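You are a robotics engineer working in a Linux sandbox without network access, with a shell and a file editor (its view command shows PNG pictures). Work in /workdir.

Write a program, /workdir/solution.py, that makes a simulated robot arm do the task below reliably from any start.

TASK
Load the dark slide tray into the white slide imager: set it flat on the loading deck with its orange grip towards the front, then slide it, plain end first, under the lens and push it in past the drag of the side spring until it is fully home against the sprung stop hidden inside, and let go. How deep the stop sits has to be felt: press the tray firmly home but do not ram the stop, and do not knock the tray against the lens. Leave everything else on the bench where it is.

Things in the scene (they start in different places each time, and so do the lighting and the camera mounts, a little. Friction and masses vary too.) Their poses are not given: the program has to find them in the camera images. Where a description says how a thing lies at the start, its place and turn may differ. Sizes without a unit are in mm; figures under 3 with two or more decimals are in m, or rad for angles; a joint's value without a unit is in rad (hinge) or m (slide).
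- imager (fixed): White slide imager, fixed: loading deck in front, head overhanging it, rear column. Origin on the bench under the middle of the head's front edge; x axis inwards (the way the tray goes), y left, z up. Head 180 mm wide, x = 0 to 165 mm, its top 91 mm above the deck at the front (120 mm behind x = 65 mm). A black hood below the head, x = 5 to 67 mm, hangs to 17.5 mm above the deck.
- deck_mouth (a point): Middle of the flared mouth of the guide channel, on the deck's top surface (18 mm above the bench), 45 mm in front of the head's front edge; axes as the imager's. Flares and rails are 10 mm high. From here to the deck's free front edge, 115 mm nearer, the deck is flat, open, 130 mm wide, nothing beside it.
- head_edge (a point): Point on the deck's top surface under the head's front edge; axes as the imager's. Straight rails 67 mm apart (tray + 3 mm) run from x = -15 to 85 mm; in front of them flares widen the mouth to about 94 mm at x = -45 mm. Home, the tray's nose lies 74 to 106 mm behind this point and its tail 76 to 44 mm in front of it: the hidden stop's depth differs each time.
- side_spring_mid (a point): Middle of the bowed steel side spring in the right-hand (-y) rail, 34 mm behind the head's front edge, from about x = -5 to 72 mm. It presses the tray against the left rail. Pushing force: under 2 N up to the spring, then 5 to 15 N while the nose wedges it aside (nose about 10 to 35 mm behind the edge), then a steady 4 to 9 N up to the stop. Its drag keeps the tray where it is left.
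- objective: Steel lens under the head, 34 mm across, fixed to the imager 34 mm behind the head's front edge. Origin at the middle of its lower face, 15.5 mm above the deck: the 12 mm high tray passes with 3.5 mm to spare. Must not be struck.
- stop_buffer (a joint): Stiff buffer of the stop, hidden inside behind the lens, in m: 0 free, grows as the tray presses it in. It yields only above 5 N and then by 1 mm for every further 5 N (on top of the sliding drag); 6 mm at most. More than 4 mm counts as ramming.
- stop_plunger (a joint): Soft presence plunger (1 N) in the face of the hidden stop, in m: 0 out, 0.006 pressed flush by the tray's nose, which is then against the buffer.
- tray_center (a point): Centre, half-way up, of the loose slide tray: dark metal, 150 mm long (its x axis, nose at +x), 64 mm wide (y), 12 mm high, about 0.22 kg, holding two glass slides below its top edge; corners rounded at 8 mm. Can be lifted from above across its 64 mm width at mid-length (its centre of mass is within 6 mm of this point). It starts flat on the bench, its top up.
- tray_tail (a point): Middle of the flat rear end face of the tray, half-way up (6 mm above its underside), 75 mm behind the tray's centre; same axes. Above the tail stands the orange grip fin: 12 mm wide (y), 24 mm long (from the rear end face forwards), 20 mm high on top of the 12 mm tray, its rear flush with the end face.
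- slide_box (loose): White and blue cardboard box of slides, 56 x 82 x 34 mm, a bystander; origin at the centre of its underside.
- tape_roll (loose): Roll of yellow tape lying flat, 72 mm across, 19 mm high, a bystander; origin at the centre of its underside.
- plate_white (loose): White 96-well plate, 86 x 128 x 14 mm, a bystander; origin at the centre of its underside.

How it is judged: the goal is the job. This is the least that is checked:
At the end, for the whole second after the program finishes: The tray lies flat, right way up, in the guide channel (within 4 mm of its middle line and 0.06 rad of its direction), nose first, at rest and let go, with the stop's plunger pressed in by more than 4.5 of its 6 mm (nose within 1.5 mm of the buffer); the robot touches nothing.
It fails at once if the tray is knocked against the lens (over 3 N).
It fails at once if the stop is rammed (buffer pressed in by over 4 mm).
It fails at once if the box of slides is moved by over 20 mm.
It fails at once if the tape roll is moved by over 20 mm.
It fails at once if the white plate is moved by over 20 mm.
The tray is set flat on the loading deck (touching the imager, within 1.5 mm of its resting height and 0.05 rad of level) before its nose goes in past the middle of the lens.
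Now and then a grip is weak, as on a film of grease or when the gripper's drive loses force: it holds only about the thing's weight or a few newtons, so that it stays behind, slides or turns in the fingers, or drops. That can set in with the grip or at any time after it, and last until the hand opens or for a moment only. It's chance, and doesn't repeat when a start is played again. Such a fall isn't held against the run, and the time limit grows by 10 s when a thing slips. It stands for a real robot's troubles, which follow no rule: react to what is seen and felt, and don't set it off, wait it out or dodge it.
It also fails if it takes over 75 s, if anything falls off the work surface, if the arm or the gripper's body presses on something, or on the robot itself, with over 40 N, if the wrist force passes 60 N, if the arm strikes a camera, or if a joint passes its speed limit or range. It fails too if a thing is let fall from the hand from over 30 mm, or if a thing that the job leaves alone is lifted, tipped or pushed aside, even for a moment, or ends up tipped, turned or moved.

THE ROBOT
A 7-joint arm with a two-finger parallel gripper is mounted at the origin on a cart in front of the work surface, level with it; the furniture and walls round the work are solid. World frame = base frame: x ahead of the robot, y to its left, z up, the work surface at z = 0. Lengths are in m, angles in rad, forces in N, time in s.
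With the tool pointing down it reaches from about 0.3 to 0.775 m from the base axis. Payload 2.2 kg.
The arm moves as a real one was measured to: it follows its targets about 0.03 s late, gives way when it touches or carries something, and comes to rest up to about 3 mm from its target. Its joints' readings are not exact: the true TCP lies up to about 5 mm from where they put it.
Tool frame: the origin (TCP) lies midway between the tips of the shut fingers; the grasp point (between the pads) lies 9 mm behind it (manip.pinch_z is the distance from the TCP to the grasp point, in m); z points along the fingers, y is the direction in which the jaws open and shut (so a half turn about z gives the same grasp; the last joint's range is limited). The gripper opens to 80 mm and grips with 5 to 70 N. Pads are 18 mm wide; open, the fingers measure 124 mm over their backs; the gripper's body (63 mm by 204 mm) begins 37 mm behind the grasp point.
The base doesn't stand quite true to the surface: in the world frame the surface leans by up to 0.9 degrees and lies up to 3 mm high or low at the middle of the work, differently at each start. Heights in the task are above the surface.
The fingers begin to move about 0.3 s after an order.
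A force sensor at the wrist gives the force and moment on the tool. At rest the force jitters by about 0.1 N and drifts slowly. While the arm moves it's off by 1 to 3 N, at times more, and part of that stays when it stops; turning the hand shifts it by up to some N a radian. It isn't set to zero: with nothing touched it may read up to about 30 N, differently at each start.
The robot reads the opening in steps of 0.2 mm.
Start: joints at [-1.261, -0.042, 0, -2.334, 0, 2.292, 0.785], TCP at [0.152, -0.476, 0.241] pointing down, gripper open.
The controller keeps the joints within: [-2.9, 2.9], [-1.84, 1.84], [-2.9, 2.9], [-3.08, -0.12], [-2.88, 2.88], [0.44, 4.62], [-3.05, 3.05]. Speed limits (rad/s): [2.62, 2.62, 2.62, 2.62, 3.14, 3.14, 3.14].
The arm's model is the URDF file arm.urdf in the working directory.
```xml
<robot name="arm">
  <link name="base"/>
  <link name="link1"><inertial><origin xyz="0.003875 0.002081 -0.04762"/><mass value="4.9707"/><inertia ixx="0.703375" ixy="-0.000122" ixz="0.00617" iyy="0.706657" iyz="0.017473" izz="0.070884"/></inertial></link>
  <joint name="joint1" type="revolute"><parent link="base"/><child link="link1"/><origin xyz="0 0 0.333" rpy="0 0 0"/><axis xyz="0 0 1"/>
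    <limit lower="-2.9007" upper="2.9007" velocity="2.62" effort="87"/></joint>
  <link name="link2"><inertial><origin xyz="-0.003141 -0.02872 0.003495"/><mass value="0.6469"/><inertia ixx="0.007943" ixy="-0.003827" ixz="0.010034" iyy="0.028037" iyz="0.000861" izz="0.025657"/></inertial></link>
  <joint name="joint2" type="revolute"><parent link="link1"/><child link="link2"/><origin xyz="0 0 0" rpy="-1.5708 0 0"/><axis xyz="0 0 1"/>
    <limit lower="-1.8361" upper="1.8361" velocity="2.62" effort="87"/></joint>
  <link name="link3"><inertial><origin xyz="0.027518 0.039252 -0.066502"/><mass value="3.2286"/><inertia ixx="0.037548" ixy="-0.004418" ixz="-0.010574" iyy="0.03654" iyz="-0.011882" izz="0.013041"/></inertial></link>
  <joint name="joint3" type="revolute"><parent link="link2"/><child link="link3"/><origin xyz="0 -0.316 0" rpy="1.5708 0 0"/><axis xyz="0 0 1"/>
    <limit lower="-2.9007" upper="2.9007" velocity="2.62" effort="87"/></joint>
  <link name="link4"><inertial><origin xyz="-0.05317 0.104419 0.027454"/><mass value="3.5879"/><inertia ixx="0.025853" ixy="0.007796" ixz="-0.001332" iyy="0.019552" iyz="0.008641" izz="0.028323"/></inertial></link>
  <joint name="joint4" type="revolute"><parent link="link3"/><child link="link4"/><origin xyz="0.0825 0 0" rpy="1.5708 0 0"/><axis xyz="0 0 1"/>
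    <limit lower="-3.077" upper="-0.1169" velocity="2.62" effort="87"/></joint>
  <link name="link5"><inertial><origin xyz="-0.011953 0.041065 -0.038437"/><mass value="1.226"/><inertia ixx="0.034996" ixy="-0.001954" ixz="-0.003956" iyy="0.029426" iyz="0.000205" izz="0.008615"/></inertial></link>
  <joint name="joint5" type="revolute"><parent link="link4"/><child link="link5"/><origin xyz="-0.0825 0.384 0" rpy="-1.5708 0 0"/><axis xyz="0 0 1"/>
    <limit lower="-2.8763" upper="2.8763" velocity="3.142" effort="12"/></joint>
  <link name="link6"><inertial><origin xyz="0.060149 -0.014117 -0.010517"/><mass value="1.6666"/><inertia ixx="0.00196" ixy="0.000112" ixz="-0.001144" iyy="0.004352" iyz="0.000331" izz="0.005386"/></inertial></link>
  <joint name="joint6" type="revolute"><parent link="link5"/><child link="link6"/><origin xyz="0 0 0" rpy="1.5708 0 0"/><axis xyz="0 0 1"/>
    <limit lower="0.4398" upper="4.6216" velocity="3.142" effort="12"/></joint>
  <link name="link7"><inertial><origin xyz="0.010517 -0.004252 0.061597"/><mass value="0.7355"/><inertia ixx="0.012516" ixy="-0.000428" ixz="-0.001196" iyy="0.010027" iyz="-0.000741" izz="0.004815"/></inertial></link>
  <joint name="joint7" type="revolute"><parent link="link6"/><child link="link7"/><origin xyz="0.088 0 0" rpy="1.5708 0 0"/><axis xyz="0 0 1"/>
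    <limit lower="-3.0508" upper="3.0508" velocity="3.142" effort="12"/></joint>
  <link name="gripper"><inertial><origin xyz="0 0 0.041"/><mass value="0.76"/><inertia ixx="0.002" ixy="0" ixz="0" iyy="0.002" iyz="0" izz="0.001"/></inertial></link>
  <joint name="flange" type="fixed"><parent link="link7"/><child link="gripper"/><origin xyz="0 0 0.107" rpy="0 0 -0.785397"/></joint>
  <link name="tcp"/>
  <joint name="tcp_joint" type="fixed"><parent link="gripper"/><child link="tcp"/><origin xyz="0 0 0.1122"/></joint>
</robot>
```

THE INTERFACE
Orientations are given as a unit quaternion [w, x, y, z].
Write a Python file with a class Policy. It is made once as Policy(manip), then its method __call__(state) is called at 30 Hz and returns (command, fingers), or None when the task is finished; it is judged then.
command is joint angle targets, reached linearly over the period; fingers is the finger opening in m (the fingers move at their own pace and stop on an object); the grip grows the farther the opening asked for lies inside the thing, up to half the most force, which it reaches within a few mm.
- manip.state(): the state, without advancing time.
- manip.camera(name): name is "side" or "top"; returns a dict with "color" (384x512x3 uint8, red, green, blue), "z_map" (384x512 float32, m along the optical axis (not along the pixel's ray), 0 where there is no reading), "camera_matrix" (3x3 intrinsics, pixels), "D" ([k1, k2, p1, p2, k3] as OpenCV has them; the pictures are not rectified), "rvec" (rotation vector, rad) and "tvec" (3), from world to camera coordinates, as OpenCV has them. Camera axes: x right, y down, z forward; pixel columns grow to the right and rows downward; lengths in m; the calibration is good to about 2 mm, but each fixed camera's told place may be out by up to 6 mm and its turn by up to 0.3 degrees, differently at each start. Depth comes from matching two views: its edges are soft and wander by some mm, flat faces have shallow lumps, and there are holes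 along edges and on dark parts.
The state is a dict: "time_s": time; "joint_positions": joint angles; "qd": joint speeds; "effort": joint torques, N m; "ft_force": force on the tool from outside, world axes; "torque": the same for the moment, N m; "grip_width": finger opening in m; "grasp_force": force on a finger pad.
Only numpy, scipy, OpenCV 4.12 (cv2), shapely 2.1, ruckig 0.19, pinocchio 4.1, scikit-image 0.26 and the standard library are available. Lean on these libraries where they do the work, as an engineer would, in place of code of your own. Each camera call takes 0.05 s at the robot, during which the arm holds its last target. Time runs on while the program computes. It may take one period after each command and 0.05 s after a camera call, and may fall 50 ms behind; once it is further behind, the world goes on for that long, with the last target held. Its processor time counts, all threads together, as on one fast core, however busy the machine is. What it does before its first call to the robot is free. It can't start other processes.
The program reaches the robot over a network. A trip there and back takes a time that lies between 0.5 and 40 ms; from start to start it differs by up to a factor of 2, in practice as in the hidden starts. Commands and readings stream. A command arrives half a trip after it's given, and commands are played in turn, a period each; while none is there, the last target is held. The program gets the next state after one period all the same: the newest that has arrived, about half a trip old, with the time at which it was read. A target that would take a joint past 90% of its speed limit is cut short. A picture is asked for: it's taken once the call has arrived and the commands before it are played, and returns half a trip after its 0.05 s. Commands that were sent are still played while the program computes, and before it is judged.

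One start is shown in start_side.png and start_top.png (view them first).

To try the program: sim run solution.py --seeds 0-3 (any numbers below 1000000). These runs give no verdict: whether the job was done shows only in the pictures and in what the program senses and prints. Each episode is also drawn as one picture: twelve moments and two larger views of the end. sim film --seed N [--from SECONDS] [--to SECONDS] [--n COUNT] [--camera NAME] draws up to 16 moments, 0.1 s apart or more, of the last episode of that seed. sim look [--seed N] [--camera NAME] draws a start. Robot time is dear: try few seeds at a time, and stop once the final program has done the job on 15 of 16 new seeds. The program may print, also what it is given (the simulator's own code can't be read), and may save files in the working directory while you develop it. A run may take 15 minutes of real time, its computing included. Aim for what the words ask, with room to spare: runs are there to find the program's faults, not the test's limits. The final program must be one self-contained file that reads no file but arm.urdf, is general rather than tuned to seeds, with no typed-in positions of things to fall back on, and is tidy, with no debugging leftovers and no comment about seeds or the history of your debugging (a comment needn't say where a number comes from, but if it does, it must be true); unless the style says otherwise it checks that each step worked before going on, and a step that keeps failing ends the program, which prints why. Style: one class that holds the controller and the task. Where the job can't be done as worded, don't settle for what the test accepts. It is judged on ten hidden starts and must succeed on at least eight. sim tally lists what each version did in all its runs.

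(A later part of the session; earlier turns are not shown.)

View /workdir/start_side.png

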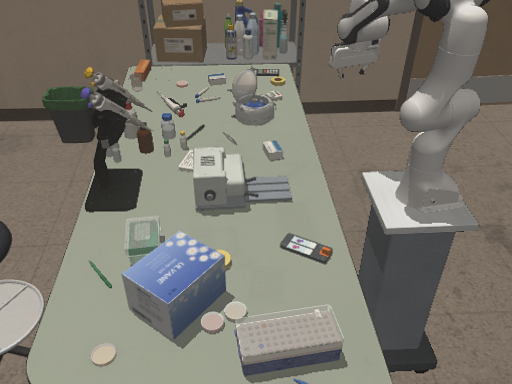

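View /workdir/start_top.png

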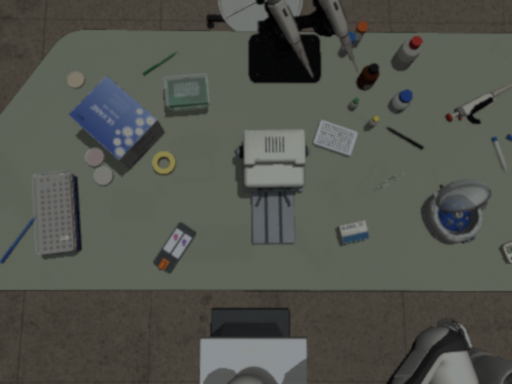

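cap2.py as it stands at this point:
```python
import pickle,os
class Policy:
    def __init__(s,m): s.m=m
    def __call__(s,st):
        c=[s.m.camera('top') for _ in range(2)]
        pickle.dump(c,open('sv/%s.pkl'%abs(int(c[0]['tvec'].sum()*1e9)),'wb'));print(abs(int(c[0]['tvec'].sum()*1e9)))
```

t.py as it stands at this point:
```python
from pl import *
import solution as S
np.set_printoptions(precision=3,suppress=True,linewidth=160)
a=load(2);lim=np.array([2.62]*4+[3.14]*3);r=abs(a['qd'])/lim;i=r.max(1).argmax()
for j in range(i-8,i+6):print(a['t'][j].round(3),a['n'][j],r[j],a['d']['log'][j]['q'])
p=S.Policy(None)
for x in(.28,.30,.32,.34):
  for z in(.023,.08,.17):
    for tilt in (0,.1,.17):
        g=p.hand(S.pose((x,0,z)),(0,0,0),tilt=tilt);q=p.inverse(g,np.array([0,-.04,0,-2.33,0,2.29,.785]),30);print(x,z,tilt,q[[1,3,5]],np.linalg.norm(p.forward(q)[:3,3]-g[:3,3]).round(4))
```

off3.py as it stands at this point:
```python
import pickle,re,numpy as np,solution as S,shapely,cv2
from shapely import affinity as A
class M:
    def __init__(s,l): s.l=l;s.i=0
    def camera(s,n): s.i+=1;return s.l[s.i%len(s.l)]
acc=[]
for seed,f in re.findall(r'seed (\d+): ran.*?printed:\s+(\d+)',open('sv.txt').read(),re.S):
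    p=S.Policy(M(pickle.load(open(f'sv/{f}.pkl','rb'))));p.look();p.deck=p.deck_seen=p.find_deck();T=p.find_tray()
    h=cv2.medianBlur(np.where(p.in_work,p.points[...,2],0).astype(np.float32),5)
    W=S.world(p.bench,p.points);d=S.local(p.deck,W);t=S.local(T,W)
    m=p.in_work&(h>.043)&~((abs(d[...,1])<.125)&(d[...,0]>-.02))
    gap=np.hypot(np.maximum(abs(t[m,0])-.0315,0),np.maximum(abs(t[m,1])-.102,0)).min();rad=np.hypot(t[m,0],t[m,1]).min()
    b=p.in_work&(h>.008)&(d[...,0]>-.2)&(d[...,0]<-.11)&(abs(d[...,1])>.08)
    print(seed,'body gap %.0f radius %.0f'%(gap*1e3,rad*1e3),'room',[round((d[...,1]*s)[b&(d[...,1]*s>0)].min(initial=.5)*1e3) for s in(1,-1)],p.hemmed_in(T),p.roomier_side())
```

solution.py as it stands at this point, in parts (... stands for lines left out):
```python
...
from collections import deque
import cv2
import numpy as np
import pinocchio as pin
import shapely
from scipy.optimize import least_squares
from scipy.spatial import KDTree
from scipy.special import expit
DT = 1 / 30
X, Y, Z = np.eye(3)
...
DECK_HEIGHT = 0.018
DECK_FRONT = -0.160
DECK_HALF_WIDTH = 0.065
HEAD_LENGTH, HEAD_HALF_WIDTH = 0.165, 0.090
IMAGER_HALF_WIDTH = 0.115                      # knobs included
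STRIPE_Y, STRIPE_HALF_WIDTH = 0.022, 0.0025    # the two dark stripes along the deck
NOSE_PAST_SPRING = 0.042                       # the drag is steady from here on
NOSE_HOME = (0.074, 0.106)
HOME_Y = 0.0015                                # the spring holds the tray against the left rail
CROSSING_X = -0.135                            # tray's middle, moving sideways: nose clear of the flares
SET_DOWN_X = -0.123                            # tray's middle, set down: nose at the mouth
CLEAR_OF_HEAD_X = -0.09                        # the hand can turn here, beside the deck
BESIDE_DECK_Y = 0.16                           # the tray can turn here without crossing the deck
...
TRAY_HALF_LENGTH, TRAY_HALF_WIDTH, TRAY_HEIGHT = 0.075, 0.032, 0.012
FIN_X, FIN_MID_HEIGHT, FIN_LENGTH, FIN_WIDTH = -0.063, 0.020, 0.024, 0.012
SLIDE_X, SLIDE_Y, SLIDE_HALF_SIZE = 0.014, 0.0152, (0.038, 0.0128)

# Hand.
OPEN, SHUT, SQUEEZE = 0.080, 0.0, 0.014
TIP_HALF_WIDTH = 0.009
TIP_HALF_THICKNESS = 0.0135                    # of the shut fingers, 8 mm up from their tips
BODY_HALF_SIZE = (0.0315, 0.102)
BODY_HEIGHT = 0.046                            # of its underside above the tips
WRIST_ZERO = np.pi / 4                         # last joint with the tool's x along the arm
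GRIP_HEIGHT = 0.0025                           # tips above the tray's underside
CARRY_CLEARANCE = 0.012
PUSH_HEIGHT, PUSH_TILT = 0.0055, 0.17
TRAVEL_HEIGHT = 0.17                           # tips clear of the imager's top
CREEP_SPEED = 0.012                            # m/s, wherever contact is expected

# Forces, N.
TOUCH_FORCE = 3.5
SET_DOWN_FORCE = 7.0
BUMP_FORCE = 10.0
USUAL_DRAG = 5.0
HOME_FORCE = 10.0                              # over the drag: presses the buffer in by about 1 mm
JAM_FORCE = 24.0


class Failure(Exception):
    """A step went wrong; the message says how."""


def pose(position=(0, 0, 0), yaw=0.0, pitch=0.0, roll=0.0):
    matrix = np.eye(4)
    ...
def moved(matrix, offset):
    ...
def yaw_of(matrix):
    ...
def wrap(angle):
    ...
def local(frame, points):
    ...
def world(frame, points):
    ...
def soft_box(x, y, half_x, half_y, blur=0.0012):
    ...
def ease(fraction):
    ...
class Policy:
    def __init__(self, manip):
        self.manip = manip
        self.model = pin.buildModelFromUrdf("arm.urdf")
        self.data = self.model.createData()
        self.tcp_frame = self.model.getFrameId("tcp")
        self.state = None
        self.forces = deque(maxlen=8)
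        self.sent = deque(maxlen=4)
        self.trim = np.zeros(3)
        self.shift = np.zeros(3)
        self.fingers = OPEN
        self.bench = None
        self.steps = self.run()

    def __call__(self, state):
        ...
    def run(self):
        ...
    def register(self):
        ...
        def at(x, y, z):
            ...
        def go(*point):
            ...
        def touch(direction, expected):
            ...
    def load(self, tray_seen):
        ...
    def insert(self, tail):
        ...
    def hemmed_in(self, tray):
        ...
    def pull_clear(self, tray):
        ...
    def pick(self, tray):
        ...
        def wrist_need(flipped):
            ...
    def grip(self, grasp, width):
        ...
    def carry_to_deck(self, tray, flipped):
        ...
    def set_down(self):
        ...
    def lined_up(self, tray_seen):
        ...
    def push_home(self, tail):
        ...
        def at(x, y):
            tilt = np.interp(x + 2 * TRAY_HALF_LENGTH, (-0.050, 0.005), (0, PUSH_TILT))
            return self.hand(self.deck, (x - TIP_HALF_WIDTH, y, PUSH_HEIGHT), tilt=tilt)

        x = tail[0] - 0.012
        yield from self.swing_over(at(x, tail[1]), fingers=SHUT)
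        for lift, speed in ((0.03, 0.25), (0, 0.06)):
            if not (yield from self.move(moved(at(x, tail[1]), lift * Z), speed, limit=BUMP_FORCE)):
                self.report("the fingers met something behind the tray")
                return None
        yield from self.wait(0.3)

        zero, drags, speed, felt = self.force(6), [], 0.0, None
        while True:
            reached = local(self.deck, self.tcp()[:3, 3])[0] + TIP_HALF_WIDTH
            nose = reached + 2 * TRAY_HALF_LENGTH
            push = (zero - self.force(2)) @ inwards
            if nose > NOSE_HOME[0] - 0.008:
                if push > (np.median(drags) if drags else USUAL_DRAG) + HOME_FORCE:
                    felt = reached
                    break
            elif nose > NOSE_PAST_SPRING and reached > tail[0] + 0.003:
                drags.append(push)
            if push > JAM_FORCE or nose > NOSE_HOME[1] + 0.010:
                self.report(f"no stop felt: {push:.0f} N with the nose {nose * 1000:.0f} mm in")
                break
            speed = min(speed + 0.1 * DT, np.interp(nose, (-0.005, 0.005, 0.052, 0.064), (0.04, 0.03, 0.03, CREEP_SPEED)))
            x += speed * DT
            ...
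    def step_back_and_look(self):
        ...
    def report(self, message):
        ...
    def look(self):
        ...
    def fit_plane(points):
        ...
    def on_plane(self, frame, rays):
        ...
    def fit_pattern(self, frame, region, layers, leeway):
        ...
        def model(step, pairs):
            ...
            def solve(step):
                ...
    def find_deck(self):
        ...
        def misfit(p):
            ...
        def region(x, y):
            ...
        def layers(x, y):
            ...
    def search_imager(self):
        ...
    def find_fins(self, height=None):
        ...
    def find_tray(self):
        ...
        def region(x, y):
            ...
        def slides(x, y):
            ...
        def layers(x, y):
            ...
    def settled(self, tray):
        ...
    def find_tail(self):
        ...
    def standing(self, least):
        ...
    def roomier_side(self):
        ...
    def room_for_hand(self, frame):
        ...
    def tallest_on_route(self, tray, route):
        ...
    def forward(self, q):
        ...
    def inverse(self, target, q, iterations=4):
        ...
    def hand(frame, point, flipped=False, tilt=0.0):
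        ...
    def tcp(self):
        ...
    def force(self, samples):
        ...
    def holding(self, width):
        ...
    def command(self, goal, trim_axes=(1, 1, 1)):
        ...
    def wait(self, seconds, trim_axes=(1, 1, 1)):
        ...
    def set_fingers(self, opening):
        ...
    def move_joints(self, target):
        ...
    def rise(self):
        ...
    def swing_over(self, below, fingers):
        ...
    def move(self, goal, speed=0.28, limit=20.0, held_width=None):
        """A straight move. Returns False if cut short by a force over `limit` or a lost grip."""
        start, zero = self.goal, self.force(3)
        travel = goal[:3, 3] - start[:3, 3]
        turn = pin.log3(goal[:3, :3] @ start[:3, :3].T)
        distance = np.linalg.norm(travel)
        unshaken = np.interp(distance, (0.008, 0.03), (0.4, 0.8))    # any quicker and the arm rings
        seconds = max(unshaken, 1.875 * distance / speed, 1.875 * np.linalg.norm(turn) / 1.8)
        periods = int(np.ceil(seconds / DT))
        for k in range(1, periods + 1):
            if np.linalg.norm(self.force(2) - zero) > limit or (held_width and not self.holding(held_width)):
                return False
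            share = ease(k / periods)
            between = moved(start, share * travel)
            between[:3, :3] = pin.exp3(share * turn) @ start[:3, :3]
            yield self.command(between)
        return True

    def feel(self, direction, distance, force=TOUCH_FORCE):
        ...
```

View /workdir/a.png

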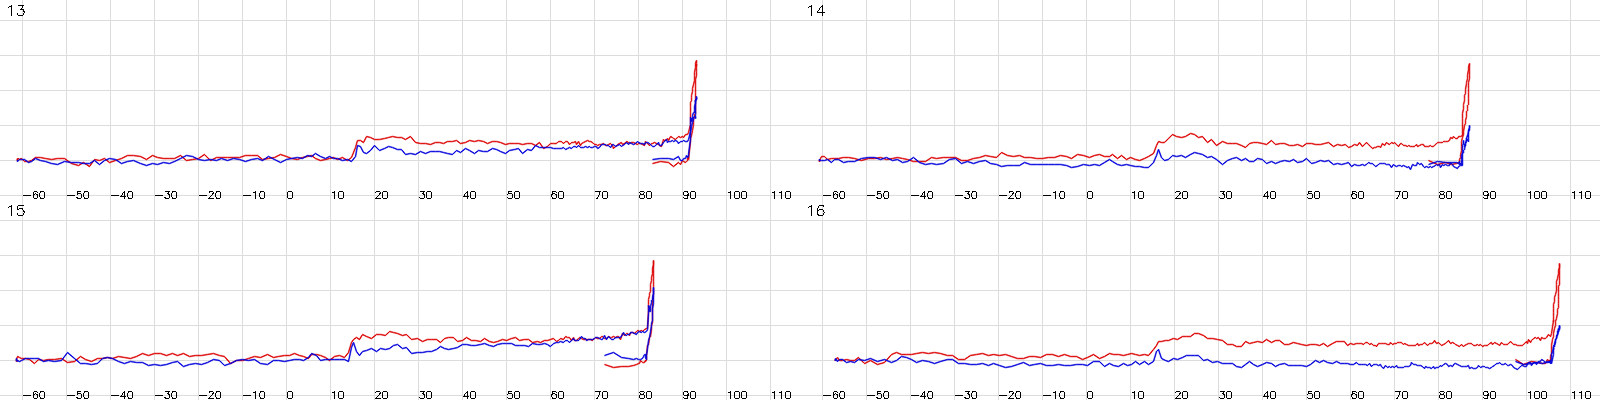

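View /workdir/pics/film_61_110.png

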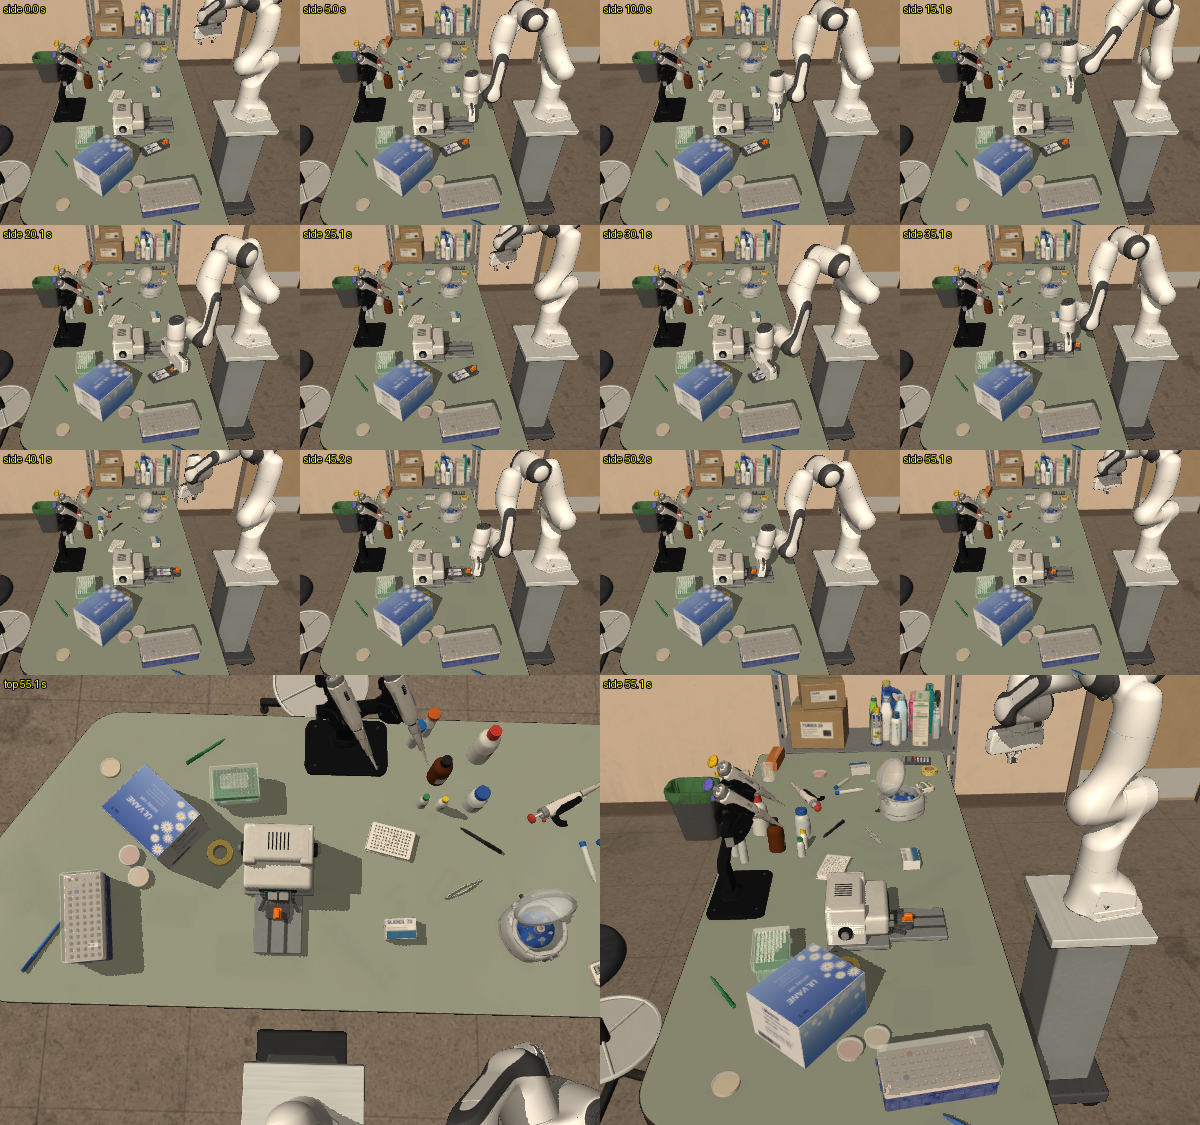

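```bash
cd /workdir; cat > ed.py <<'E'
s=open('solution.py').read()
def R(a,b):
    global s
    assert s.count(a)==1,a
    s=s.replace(a,b)
R('''            speed = min(speed + 0.1 * DT, np.interp(nose, (-0.005, 0.005, 0.052, 0.064), (0.04, 0.03, 0.03, CREEP_SPEED)))
''','''            pace = np.interp(nose, (-0.005, 0.005, 0.052, 0.064), (0.04, 0.03, 0.03, CREEP_SPEED))
            speed = min(speed + 0.1 * DT, pace)
''')
R('''            if np.linalg.norm(self.force(2) - zero) > limit or (held_width and not self.holding(held_width)):
                return False
            share = ease(k / periods)
''','''            share = ease(k / periods)
            allowed = limit + SENSOR_SHIFT * share * np.linalg.norm(turn)
            if np.linalg.norm(self.force(2) - zero) > allowed or (held_width and not self.holding(held_width)):
                return False
''')
R("JAM_FORCE = 24.0\n","JAM_FORCE = 24.0\nSENSOR_SHIFT = 3.0                             # allowance for each radian that the hand turns\n")
R("# of the shut fingers, 8 mm up from their tips","# of the shut fingers, where they meet the deck's side")
R('''        self.state = None
''','''        self.state = None
        self.q = self.q_clear = self.goal = None
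''')
R('''        self.bench = None
        self.steps''','''        self.bench = self.deck_seen = self.deck = None
        self.eye = self.rays = self.colour = self.points = self.in_work = None
        self.steps''')
open('solution.py','w').write(s)
E
python3 ed.py; sed -n 335,420p solution.py; sim run solution.py --seeds 200-207
```

```text
                drags.append(push)
            if push > JAM_FORCE or nose > NOSE_HOME[1] + 0.010:
                self.report(f"no stop felt: {push:.0f} N with the nose {nose * 1000:.0f} mm in")
                break
            pace = np.interp(nose, (-0.005, 0.005, 0.052, 0.064), (0.04, 0.03, 0.03, CREEP_SPEED))
            speed = min(speed + 0.1 * DT, pace)
            x += speed * DT
            yield self.command(at(x, np.interp(nose, (-0.04, 0.03), (tail[1], HOME_Y))), trim_axes=Z)

        # Unload slowly, or the buffer would flick the tray back out.
        pressed = self.goal
        for k in range(round(0.011 / CREEP_SPEED / DT)):
            yield self.command(moved(pressed, -inwards * CREEP_SPEED * DT * k), trim_axes=Z)
        yield from self.move(moved(self.goal, -0.015 * inwards), limit=np.inf)
        return felt

    def step_back_and_look(self):
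        """Go back to the start pose, where the arm hides nothing from the top camera."""
        yield from self.rise()
        yield from self.move_joints(self.q_clear)
        self.look()

    def report(self, message):
        print(f"{self.state['time_s']:.1f} s: {message}")

    # ---------------------------------------------------------------- vision

    def look(self):
        """Average a few top pictures into colours, pixel rays and heights above the bench."""
        shots = [self.manip.camera("top") for _ in range(2)]
        shot = shots[0]
        self.colour = np.mean([s["color"] for s in shots], axis=0)
        depths = np.array([s["z_map"] for s in shots])
        depth = depths.sum(0) / np.maximum((depths > 0).sum(0), 1)
        if self.bench is None:
            rows, columns = np.indices(depth.shape, dtype=float)
            rays = cv2.undistortPoints(np.dstack([columns, rows]).reshape(-1, 1, 2),
                                       shot["camera_matrix"], shot["D"]).reshape(*depth.shape, 2)
            rotation = cv2.Rodrigues(shot["rvec"])[0]
            self.rays = np.dstack([rays, np.ones(depth.shape)]) @ rotation
            self.eye = -rotation.T @ shot["tvec"]
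        points = self.eye + self.rays * depth[..., None]
        reach = np.hypot(points[..., 0], points[..., 1])
        self.in_work = (depth > 0) & (points[..., 0] > 0.2) & (reach < 0.9) & (points[..., 2] > -0.03)
        if self.bench is None:
            self.bench = self.fit_plane(points[self.in_work & (points[..., 2] < 0.03)][::5])
        self.points = local(self.bench, points)

    @staticmethod
    def fit_plane(points):
        """A frame whose xy plane runs through the points, outliers aside."""
        design = np.c_[points[:, :2], np.ones(len(points))]
        keep = np.ones(len(points), bool)
        for tolerance in (0.015, 0.008, 0.006, 0.005, 0.005):
            a, b, c = np.linalg.lstsq(design[keep], points[keep, 2], rcond=None)[0]
            keep = np.abs(design @ (a, b, c) - points[:, 2]) < tolerance
        return pose(c * Z, pitch=-np.arctan(a), roll=np.arctan(b))

    def on_plane(self, frame, rays):
        """Where pixel rays meet the frame's xy plane, in that frame."""
        eye, rays = local(frame, self.eye), rays @ frame[:3, :3]
        return eye - rays * (eye[2] / rays[..., 2:])

    def fit_pattern(self, frame, region, layers, leeway):
        """Slide and turn a frame, within `leeway`, until flat-coloured layers match the picture.

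        What is matched is the log colour ratio of pixels a little apart along the frame's y, so
        a shadow only shows at its edge, where it is weighted down as an outlier. Returns the
        frame and the share of the weighted contrast that the layers explain.
        """
        spots = self.on_plane(frame, self.rays).reshape(-1, 3)
        shades = np.log(self.colour.reshape(-1, 3) + 4)
        near = np.flatnonzero(np.abs(spots).max(1) < 0.2)
        across = KDTree(spots[near]).query(spots[near] + 0.009 * Y)[1]
        nearby = np.array([near, near[across]])

        def model(step, pairs):
            x, y, _ = np.moveaxis(local(pose((*step[:2], 0), step[2]), spots[pairs]), -1, 0)
            values = np.stack(layers(x, y), axis=-1)
            return values[1] - values[0], region(x, y).all(0)

        step, colours = np.zeros(3), None
        for _ in range(4):
            design, inside = model(step, nearby)
            pairs = nearby[:, inside]
            contrast = shades[pairs[1]] - shades[pairs[0]]
seed 200: ran (47.09 s, 1.18 s of it while the program computed)
  peaks (forces smoothed over 0.04 s; joint_speed as a share of its limit): {'wrist_N': 15.24, 'joint_speed': 0.68}
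  printed:
    45.6 s: tray home, nose 94 mm in
seed 201: ran (43.32 s, 0.95 s of it while the program computed)
  peaks (forces smoothed over 0.04 s; joint_speed as a share of its limit): {'wrist_N': 15.76, 'joint_speed': 0.62}
  printed:
    41.9 s: tray home, nose 98 mm in
seed 202: ran (42.4 s, 0.42 s of it while the program computed)
  peaks (forces smoothed over 0.04 s; joint_speed as a share of its limit): {'wrist_N': 14.36, 'joint_speed': 0.63}
  printed:
    40.9 s: tray home, nose 86 mm in
seed 203: ran (44.36 s, 0.41 s of it while the program computed)
  peaks (forces smoothed over 0.04 s; joint_speed as a share of its limit): {'wrist_N': 15.42, 'joint_speed': 0.63}
  printed:
    42.9 s: tray home, nose 86 mm in
seed 204: ran (44.18 s, 0.36 s of it while the program computed)
  peaks (forces smoothed over 0.04 s; joint_speed as a share of its limit): {'wrist_N': 12.99, 'joint_speed': 0.62}
  printed:
    42.7 s: tray home, nose 76 mm in
seed 205: ran (44.97 s, 0.74 s of it while the program computed)
  peaks (forces smoothed over 0.04 s; joint_speed as a share of its limit): {'wrist_N': 13.86, 'joint_speed': 0.63}
  printed:
    43.5 s: tray home, nose 89 mm in
seed 206: ran (45.97 s, 0.75 s of it while the program computed)
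  peaks (forces smoothed over 0.04 s; joint_speed as a share of its limit): {'wrist_N': 14.82, 'joint_speed': 0.62}
  printed:
    44.5 s: tray home, nose 104 mm in
seed 207: ran (42.59 s, 0.67 s of it while the program computed)
  peaks (forces smoothed over 0.04 s; joint_speed as a share of its limit): {'wrist_N': 15.26, 'joint_speed': 0.63}
  printed:
    41.1 s: tray home, nose 102 mm in
seed 200 drawn, picture: /workdir/pics/film_69_200.png
seed 201 drawn, picture: /workdir/pics/film_69_201.png
seed 202 drawn, picture: /workdir/pics/film_69_202.png
seed 203 drawn, picture: /workdir/pics/film_69_203.png
seed 204 drawn, picture: /workdir/pics/film_69_204.png
seed 205 drawn, picture: /workdir/pics/film_69_205.png
seed 206 drawn, picture: /workdir/pics/film_69_206.png
seed 207 drawn, picture: /workdir/pics/film_69_207.png
8 run
```

```bash
cd /workdir; sim run solution.py --seeds 208-215; python3 - <<'E'
import cv2,glob,numpy as np
ims=[]
for s in range(200,216):
    im=cv2.imread(glob.glob(f'pics/film_*_{s}.png')[0])[675:1125,:600][70:345,90:490].copy();cv2.putText(im,str(s),(5,18),0,.6,(0,255,255),2);ims.append(im)
cv2.imwrite('a.png',np.vstack([np.hstack(ims[i:i+4]) for i in range(0,16,4)]))
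E
sim tally
```

View /workdir/a.png

```text
seed 208: ran (55.73 s, 0.53 s of it while the program computed)
  peaks (forces smoothed over 0.04 s; joint_speed as a share of its limit): {'wrist_N': 14.41, 'joint_speed': 0.66}
  printed:
    22.6 s: the tray is not yet lined up on the deck
    54.2 s: tray home, nose 106 mm in
seed 209: ran (43.57 s, 0.53 s of it while the program computed)
  peaks (forces smoothed over 0.04 s; joint_speed as a share of its limit): {'wrist_N': 14.15, 'joint_speed': 0.63}
  printed:
    42.1 s: tray home, nose 80 mm in
seed 210: ran (44.45 s, 0.54 s of it while the program computed)
  peaks (forces smoothed over 0.04 s; joint_speed as a share of its limit): {'wrist_N': 15.09, 'joint_speed': 0.62}
  printed:
    43.0 s: tray home, nose 77 mm in
seed 211: ran (43.35 s, 0.48 s of it while the program computed)
  peaks (forces smoothed over 0.04 s; joint_speed as a share of its limit): {'wrist_N': 16.66, 'joint_speed': 0.62}
  printed:
    41.9 s: tray home, nose 86 mm in
seed 212: ran (44.5 s, 0.89 s of it while the program computed)
  peaks (forces smoothed over 0.04 s; joint_speed as a share of its limit): {'wrist_N': 13.7, 'joint_speed': 0.63}
  printed:
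    43.0 s: tray home, nose 82 mm in
seed 213: ran (45.53 s, 0.65 s of it while the program computed)
  peaks (forces smoothed over 0.04 s; joint_speed as a share of its limit): {'wrist_N': 14.02, 'joint_speed': 0.62}
  printed:
    44.0 s: tray home, nose 89 mm in
seed 214: ran (44.27 s, 0.52 s of it while the program computed)
  peaks (forces smoothed over 0.04 s; joint_speed as a share of its limit): {'wrist_N': 15.33, 'joint_speed': 0.67}
  printed:
    42.8 s: tray home, nose 92 mm in
seed 215: ran (42.48 s, 0.42 s of it while the program computed)
  peaks (forces smoothed over 0.04 s; joint_speed as a share of its limit): {'wrist_N': 15.6, 'joint_speed': 0.63}
  printed:
    41.0 s: tray home, nose 92 mm in
seed 208 drawn, picture: /workdir/pics/film_77_208.png
seed 209 drawn, picture: /workdir/pics/film_77_209.png
seed 210 drawn, picture: /workdir/pics/film_77_210.png
seed 211 drawn, picture: /workdir/pics/film_77_211.png
seed 212 drawn, picture: /workdir/pics/film_77_212.png
seed 213 drawn, picture: /workdir/pics/film_77_213.png
seed 214 drawn, picture: /workdir/pics/film_77_214.png
seed 215 drawn, picture: /workdir/pics/film_77_215.png
8 run
version 1, cap.py: 2 runs, on seeds 0-1; peak wrist force 0 N, highest fall 0 mm, largest shift of a thing to be left alone 0 mm
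version 2, cap.py: 6 runs, on seeds 2-7; peak wrist force 0 N, highest fall 0 mm, largest shift of a thing to be left alone 0 mm
version 3, dev.py: 1 runs, on seeds 0; peak wrist force 16 N, highest fall 0 mm, largest shift of a thing to be left alone 0 mm
version 4, dev.py: 4 runs, on seeds 1-4; peak wrist force 21 N, highest fall 8 mm, largest shift of a thing to be left alone 0 mm
version 5, dev1.py: 1 runs, on seeds 3; peak wrist force 20 N, highest fall 3 mm, largest shift of a thing to be left alone 0 mm
version 6, dev2.py: 1 runs, on seeds 1; peak wrist force 19 N, highest fall 4 mm, largest shift of a thing to be left alone 0 mm
version 7, dev1.py: 1 runs, on seeds 5; peak wrist force 19 N, highest fall 6 mm, largest shift of a thing to be left alone 0 mm
version 8, dev2.py: 1 runs, on seeds 6; peak wrist force 18 N, highest fall 0 mm, largest shift of a thing to be left alone 0 mm
version 9, dev.py: 4 runs, on seeds 10-13; peak wrist force 21 N, highest fall 0 mm, largest shift of a thing to be left alone 0 mm
version 10, cap2.py: 36 runs, on seeds 100-135; peak wrist force 0 N, highest fall 0 mm, largest shift of a thing to be left alone 0 mm
version 11, dev.py: 4 runs, on seeds 106,110,117,127; peak wrist force 17 N, highest fall 0 mm, largest shift of a thing to be left alone 0 mm
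version 12, solution.py as it stands: 16 runs, on seeds 200-215; peak wrist force 17 N, highest fall 0 mm, largest shift of a thing to be left alone 5 mm
```

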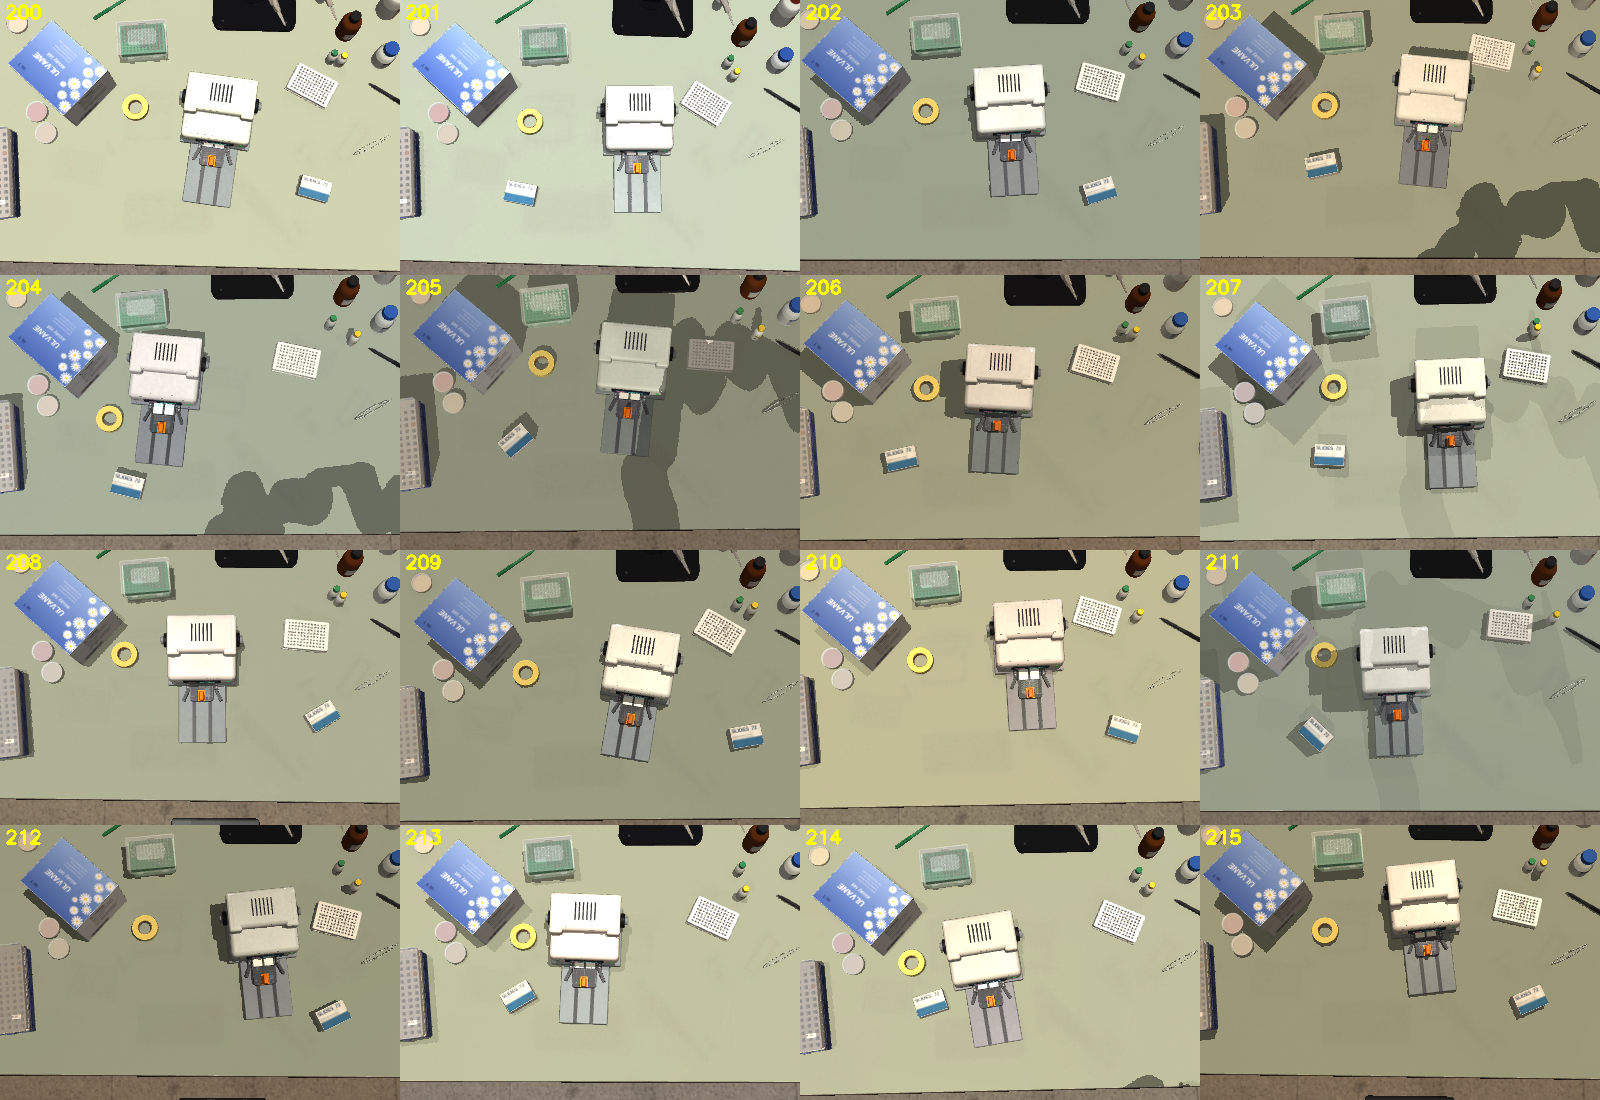

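```bash
cd /workdir; for s in $(seq 200 215); do sim film --seed $s --n 2 --camera top | tail -1; done; python3 -c "
import cv2,glob
print(cv2.imread(sorted(glob.glob('pics/part_*_215.png'))[-1]).shape)"
```

```text
picture: /workdir/pics/part_2_200.png
picture: /workdir/pics/part_3_201.png
picture: /workdir/pics/part_4_202.png
picture: /workdir/pics/part_5_203.png
picture: /workdir/pics/part_6_204.png
picture: /workdir/pics/part_7_205.png
picture: /workdir/pics/part_8_206.png
picture: /workdir/pics/part_9_207.png
picture: /workdir/pics/part_10_208.png
picture: /workdir/pics/part_11_209.png
picture: /workdir/pics/part_12_210.png
picture: /workdir/pics/part_13_211.png
picture: /workdir/pics/part_14_212.png
picture: /workdir/pics/part_15_213.png
picture: /workdir/pics/part_16_214.png
picture: /workdir/pics/part_17_215.png
(450, 1200, 3)
```

```bash
cd /workdir; python3 - <<'E'
import cv2,glob,numpy as np
ims=[]
for s in range(200,216):
    p=cv2.imread(glob.glob(f'pics/part_*_{s}.png')[0]);a,b=p[:,:600],p[:,600:]
    d=cv2.convertScaleAbs(cv2.absdiff(a,b),alpha=3)//2*1+a//3;im=d[70:345,90:490].copy();cv2.putText(im,str(s),(5,18),0,.6,(0,255,255),2);ims.append(im)
cv2.imwrite('a.png',np.vstack([np.hstack(ims[i:i+4]) for i in range(0,16,4)]))
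E
```

View /workdir/a.png

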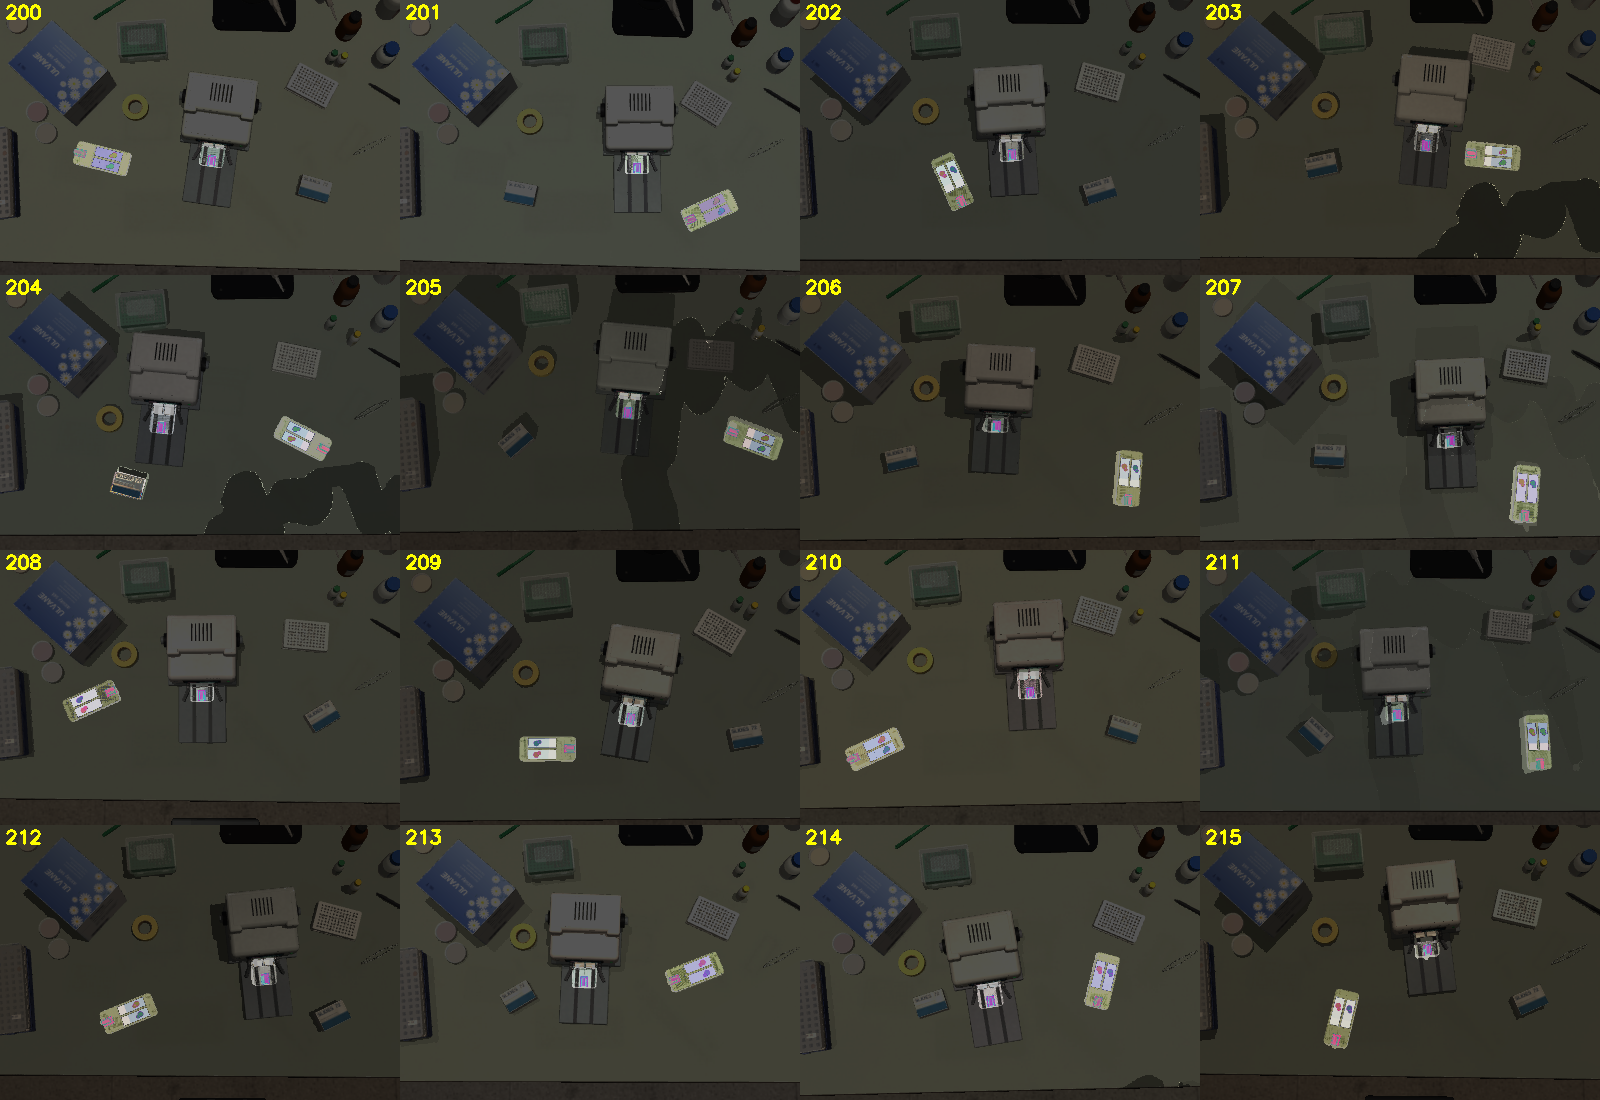

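```bash
cd /workdir; sim film --seed 204 --from 0 --to 15 --n 12 --camera side; sim run cap2.py --seeds 204 > s204.txt; cat > t.py <<'E'
import pickle,re,numpy as np,solution as S
class M:
    def __init__(s,l): s.l=l;s.i=0
    def camera(s,n): s.i+=1;return s.l[s.i%len(s.l)]
f=re.findall(r'printed:\s+(\d+)',open('s204.txt').read())[0]
p=S.Policy(M(pickle.load(open(f'sv/{f}.pkl','rb'))));p.look();p.deck=p.deck_seen=p.find_deck();T=p.find_tray()
d=S.local(p.deck,p.standing(.02));d=d[(d[:,0]<-.165)&(abs(d[:,1])<.2)];print(p.deck[:3,3],p.roomier_side(),d.min(0),d.max(0),S.local(p.deck,T[:3,3]))
d=S.local(p.deck,p.standing(.008));d=d[(abs(d[:,0]+.16)<.05)&(abs(d[:,1])>.08)];print([np.abs(d[d[:,1]*s>0,1]).min(initial=1) for s in (1,-1)])
E
python3 t.py
```

```text
picture: /workdir/pics/part_18_204.png
[0.64369284 0.14178532 0.01653149] -1 [-0.25519253  0.02518633  0.00200004] [-0.1918665   0.11826566  0.01810552] [-0.05239799 -0.38358546 -0.018     ]
[np.float64(0.080564165009988), np.float64(0.7050418859887023)]
```

```bash
cd /workdir; sim film --seed 204 --from 14 --to 44 --n 16 --camera top
```

View /workdir/pics/part_18_204.png

```bash
cd /workdir; sim film --seed 204 --from 22 --to 37 --n 16 --camera side
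```

View /workdir/pics/part_20_204.png

```text
picture: /workdir/pics/part_19_204.png
```

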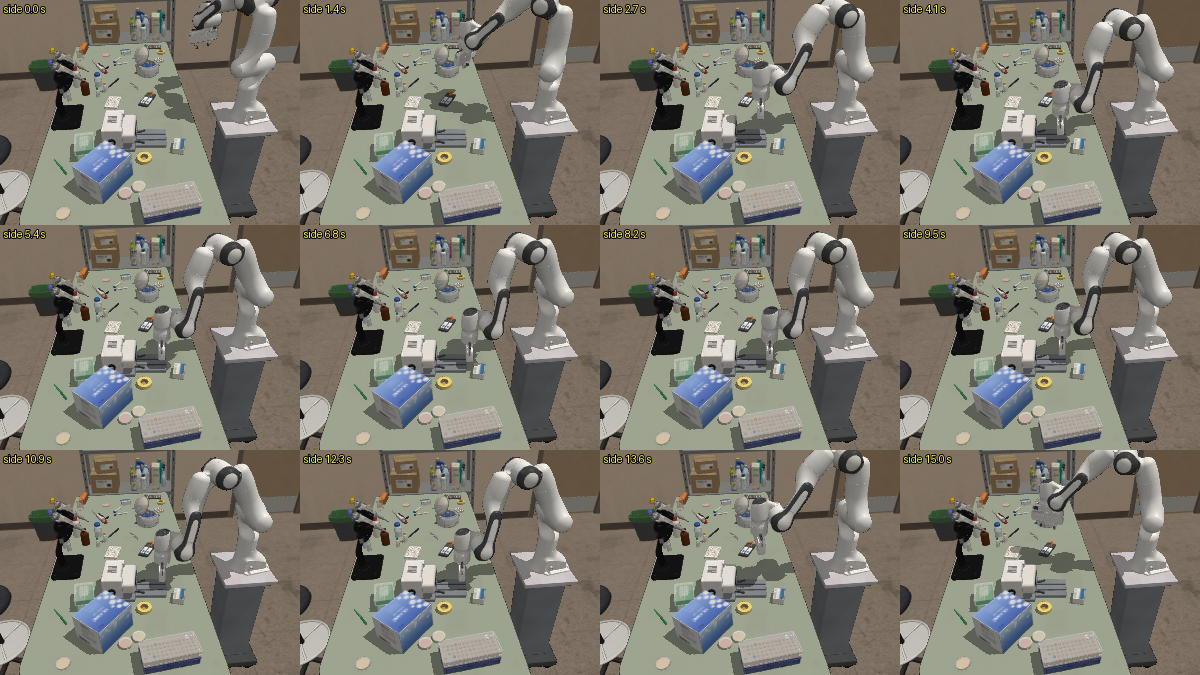

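```text
picture: /workdir/pics/part_20_204.png
```

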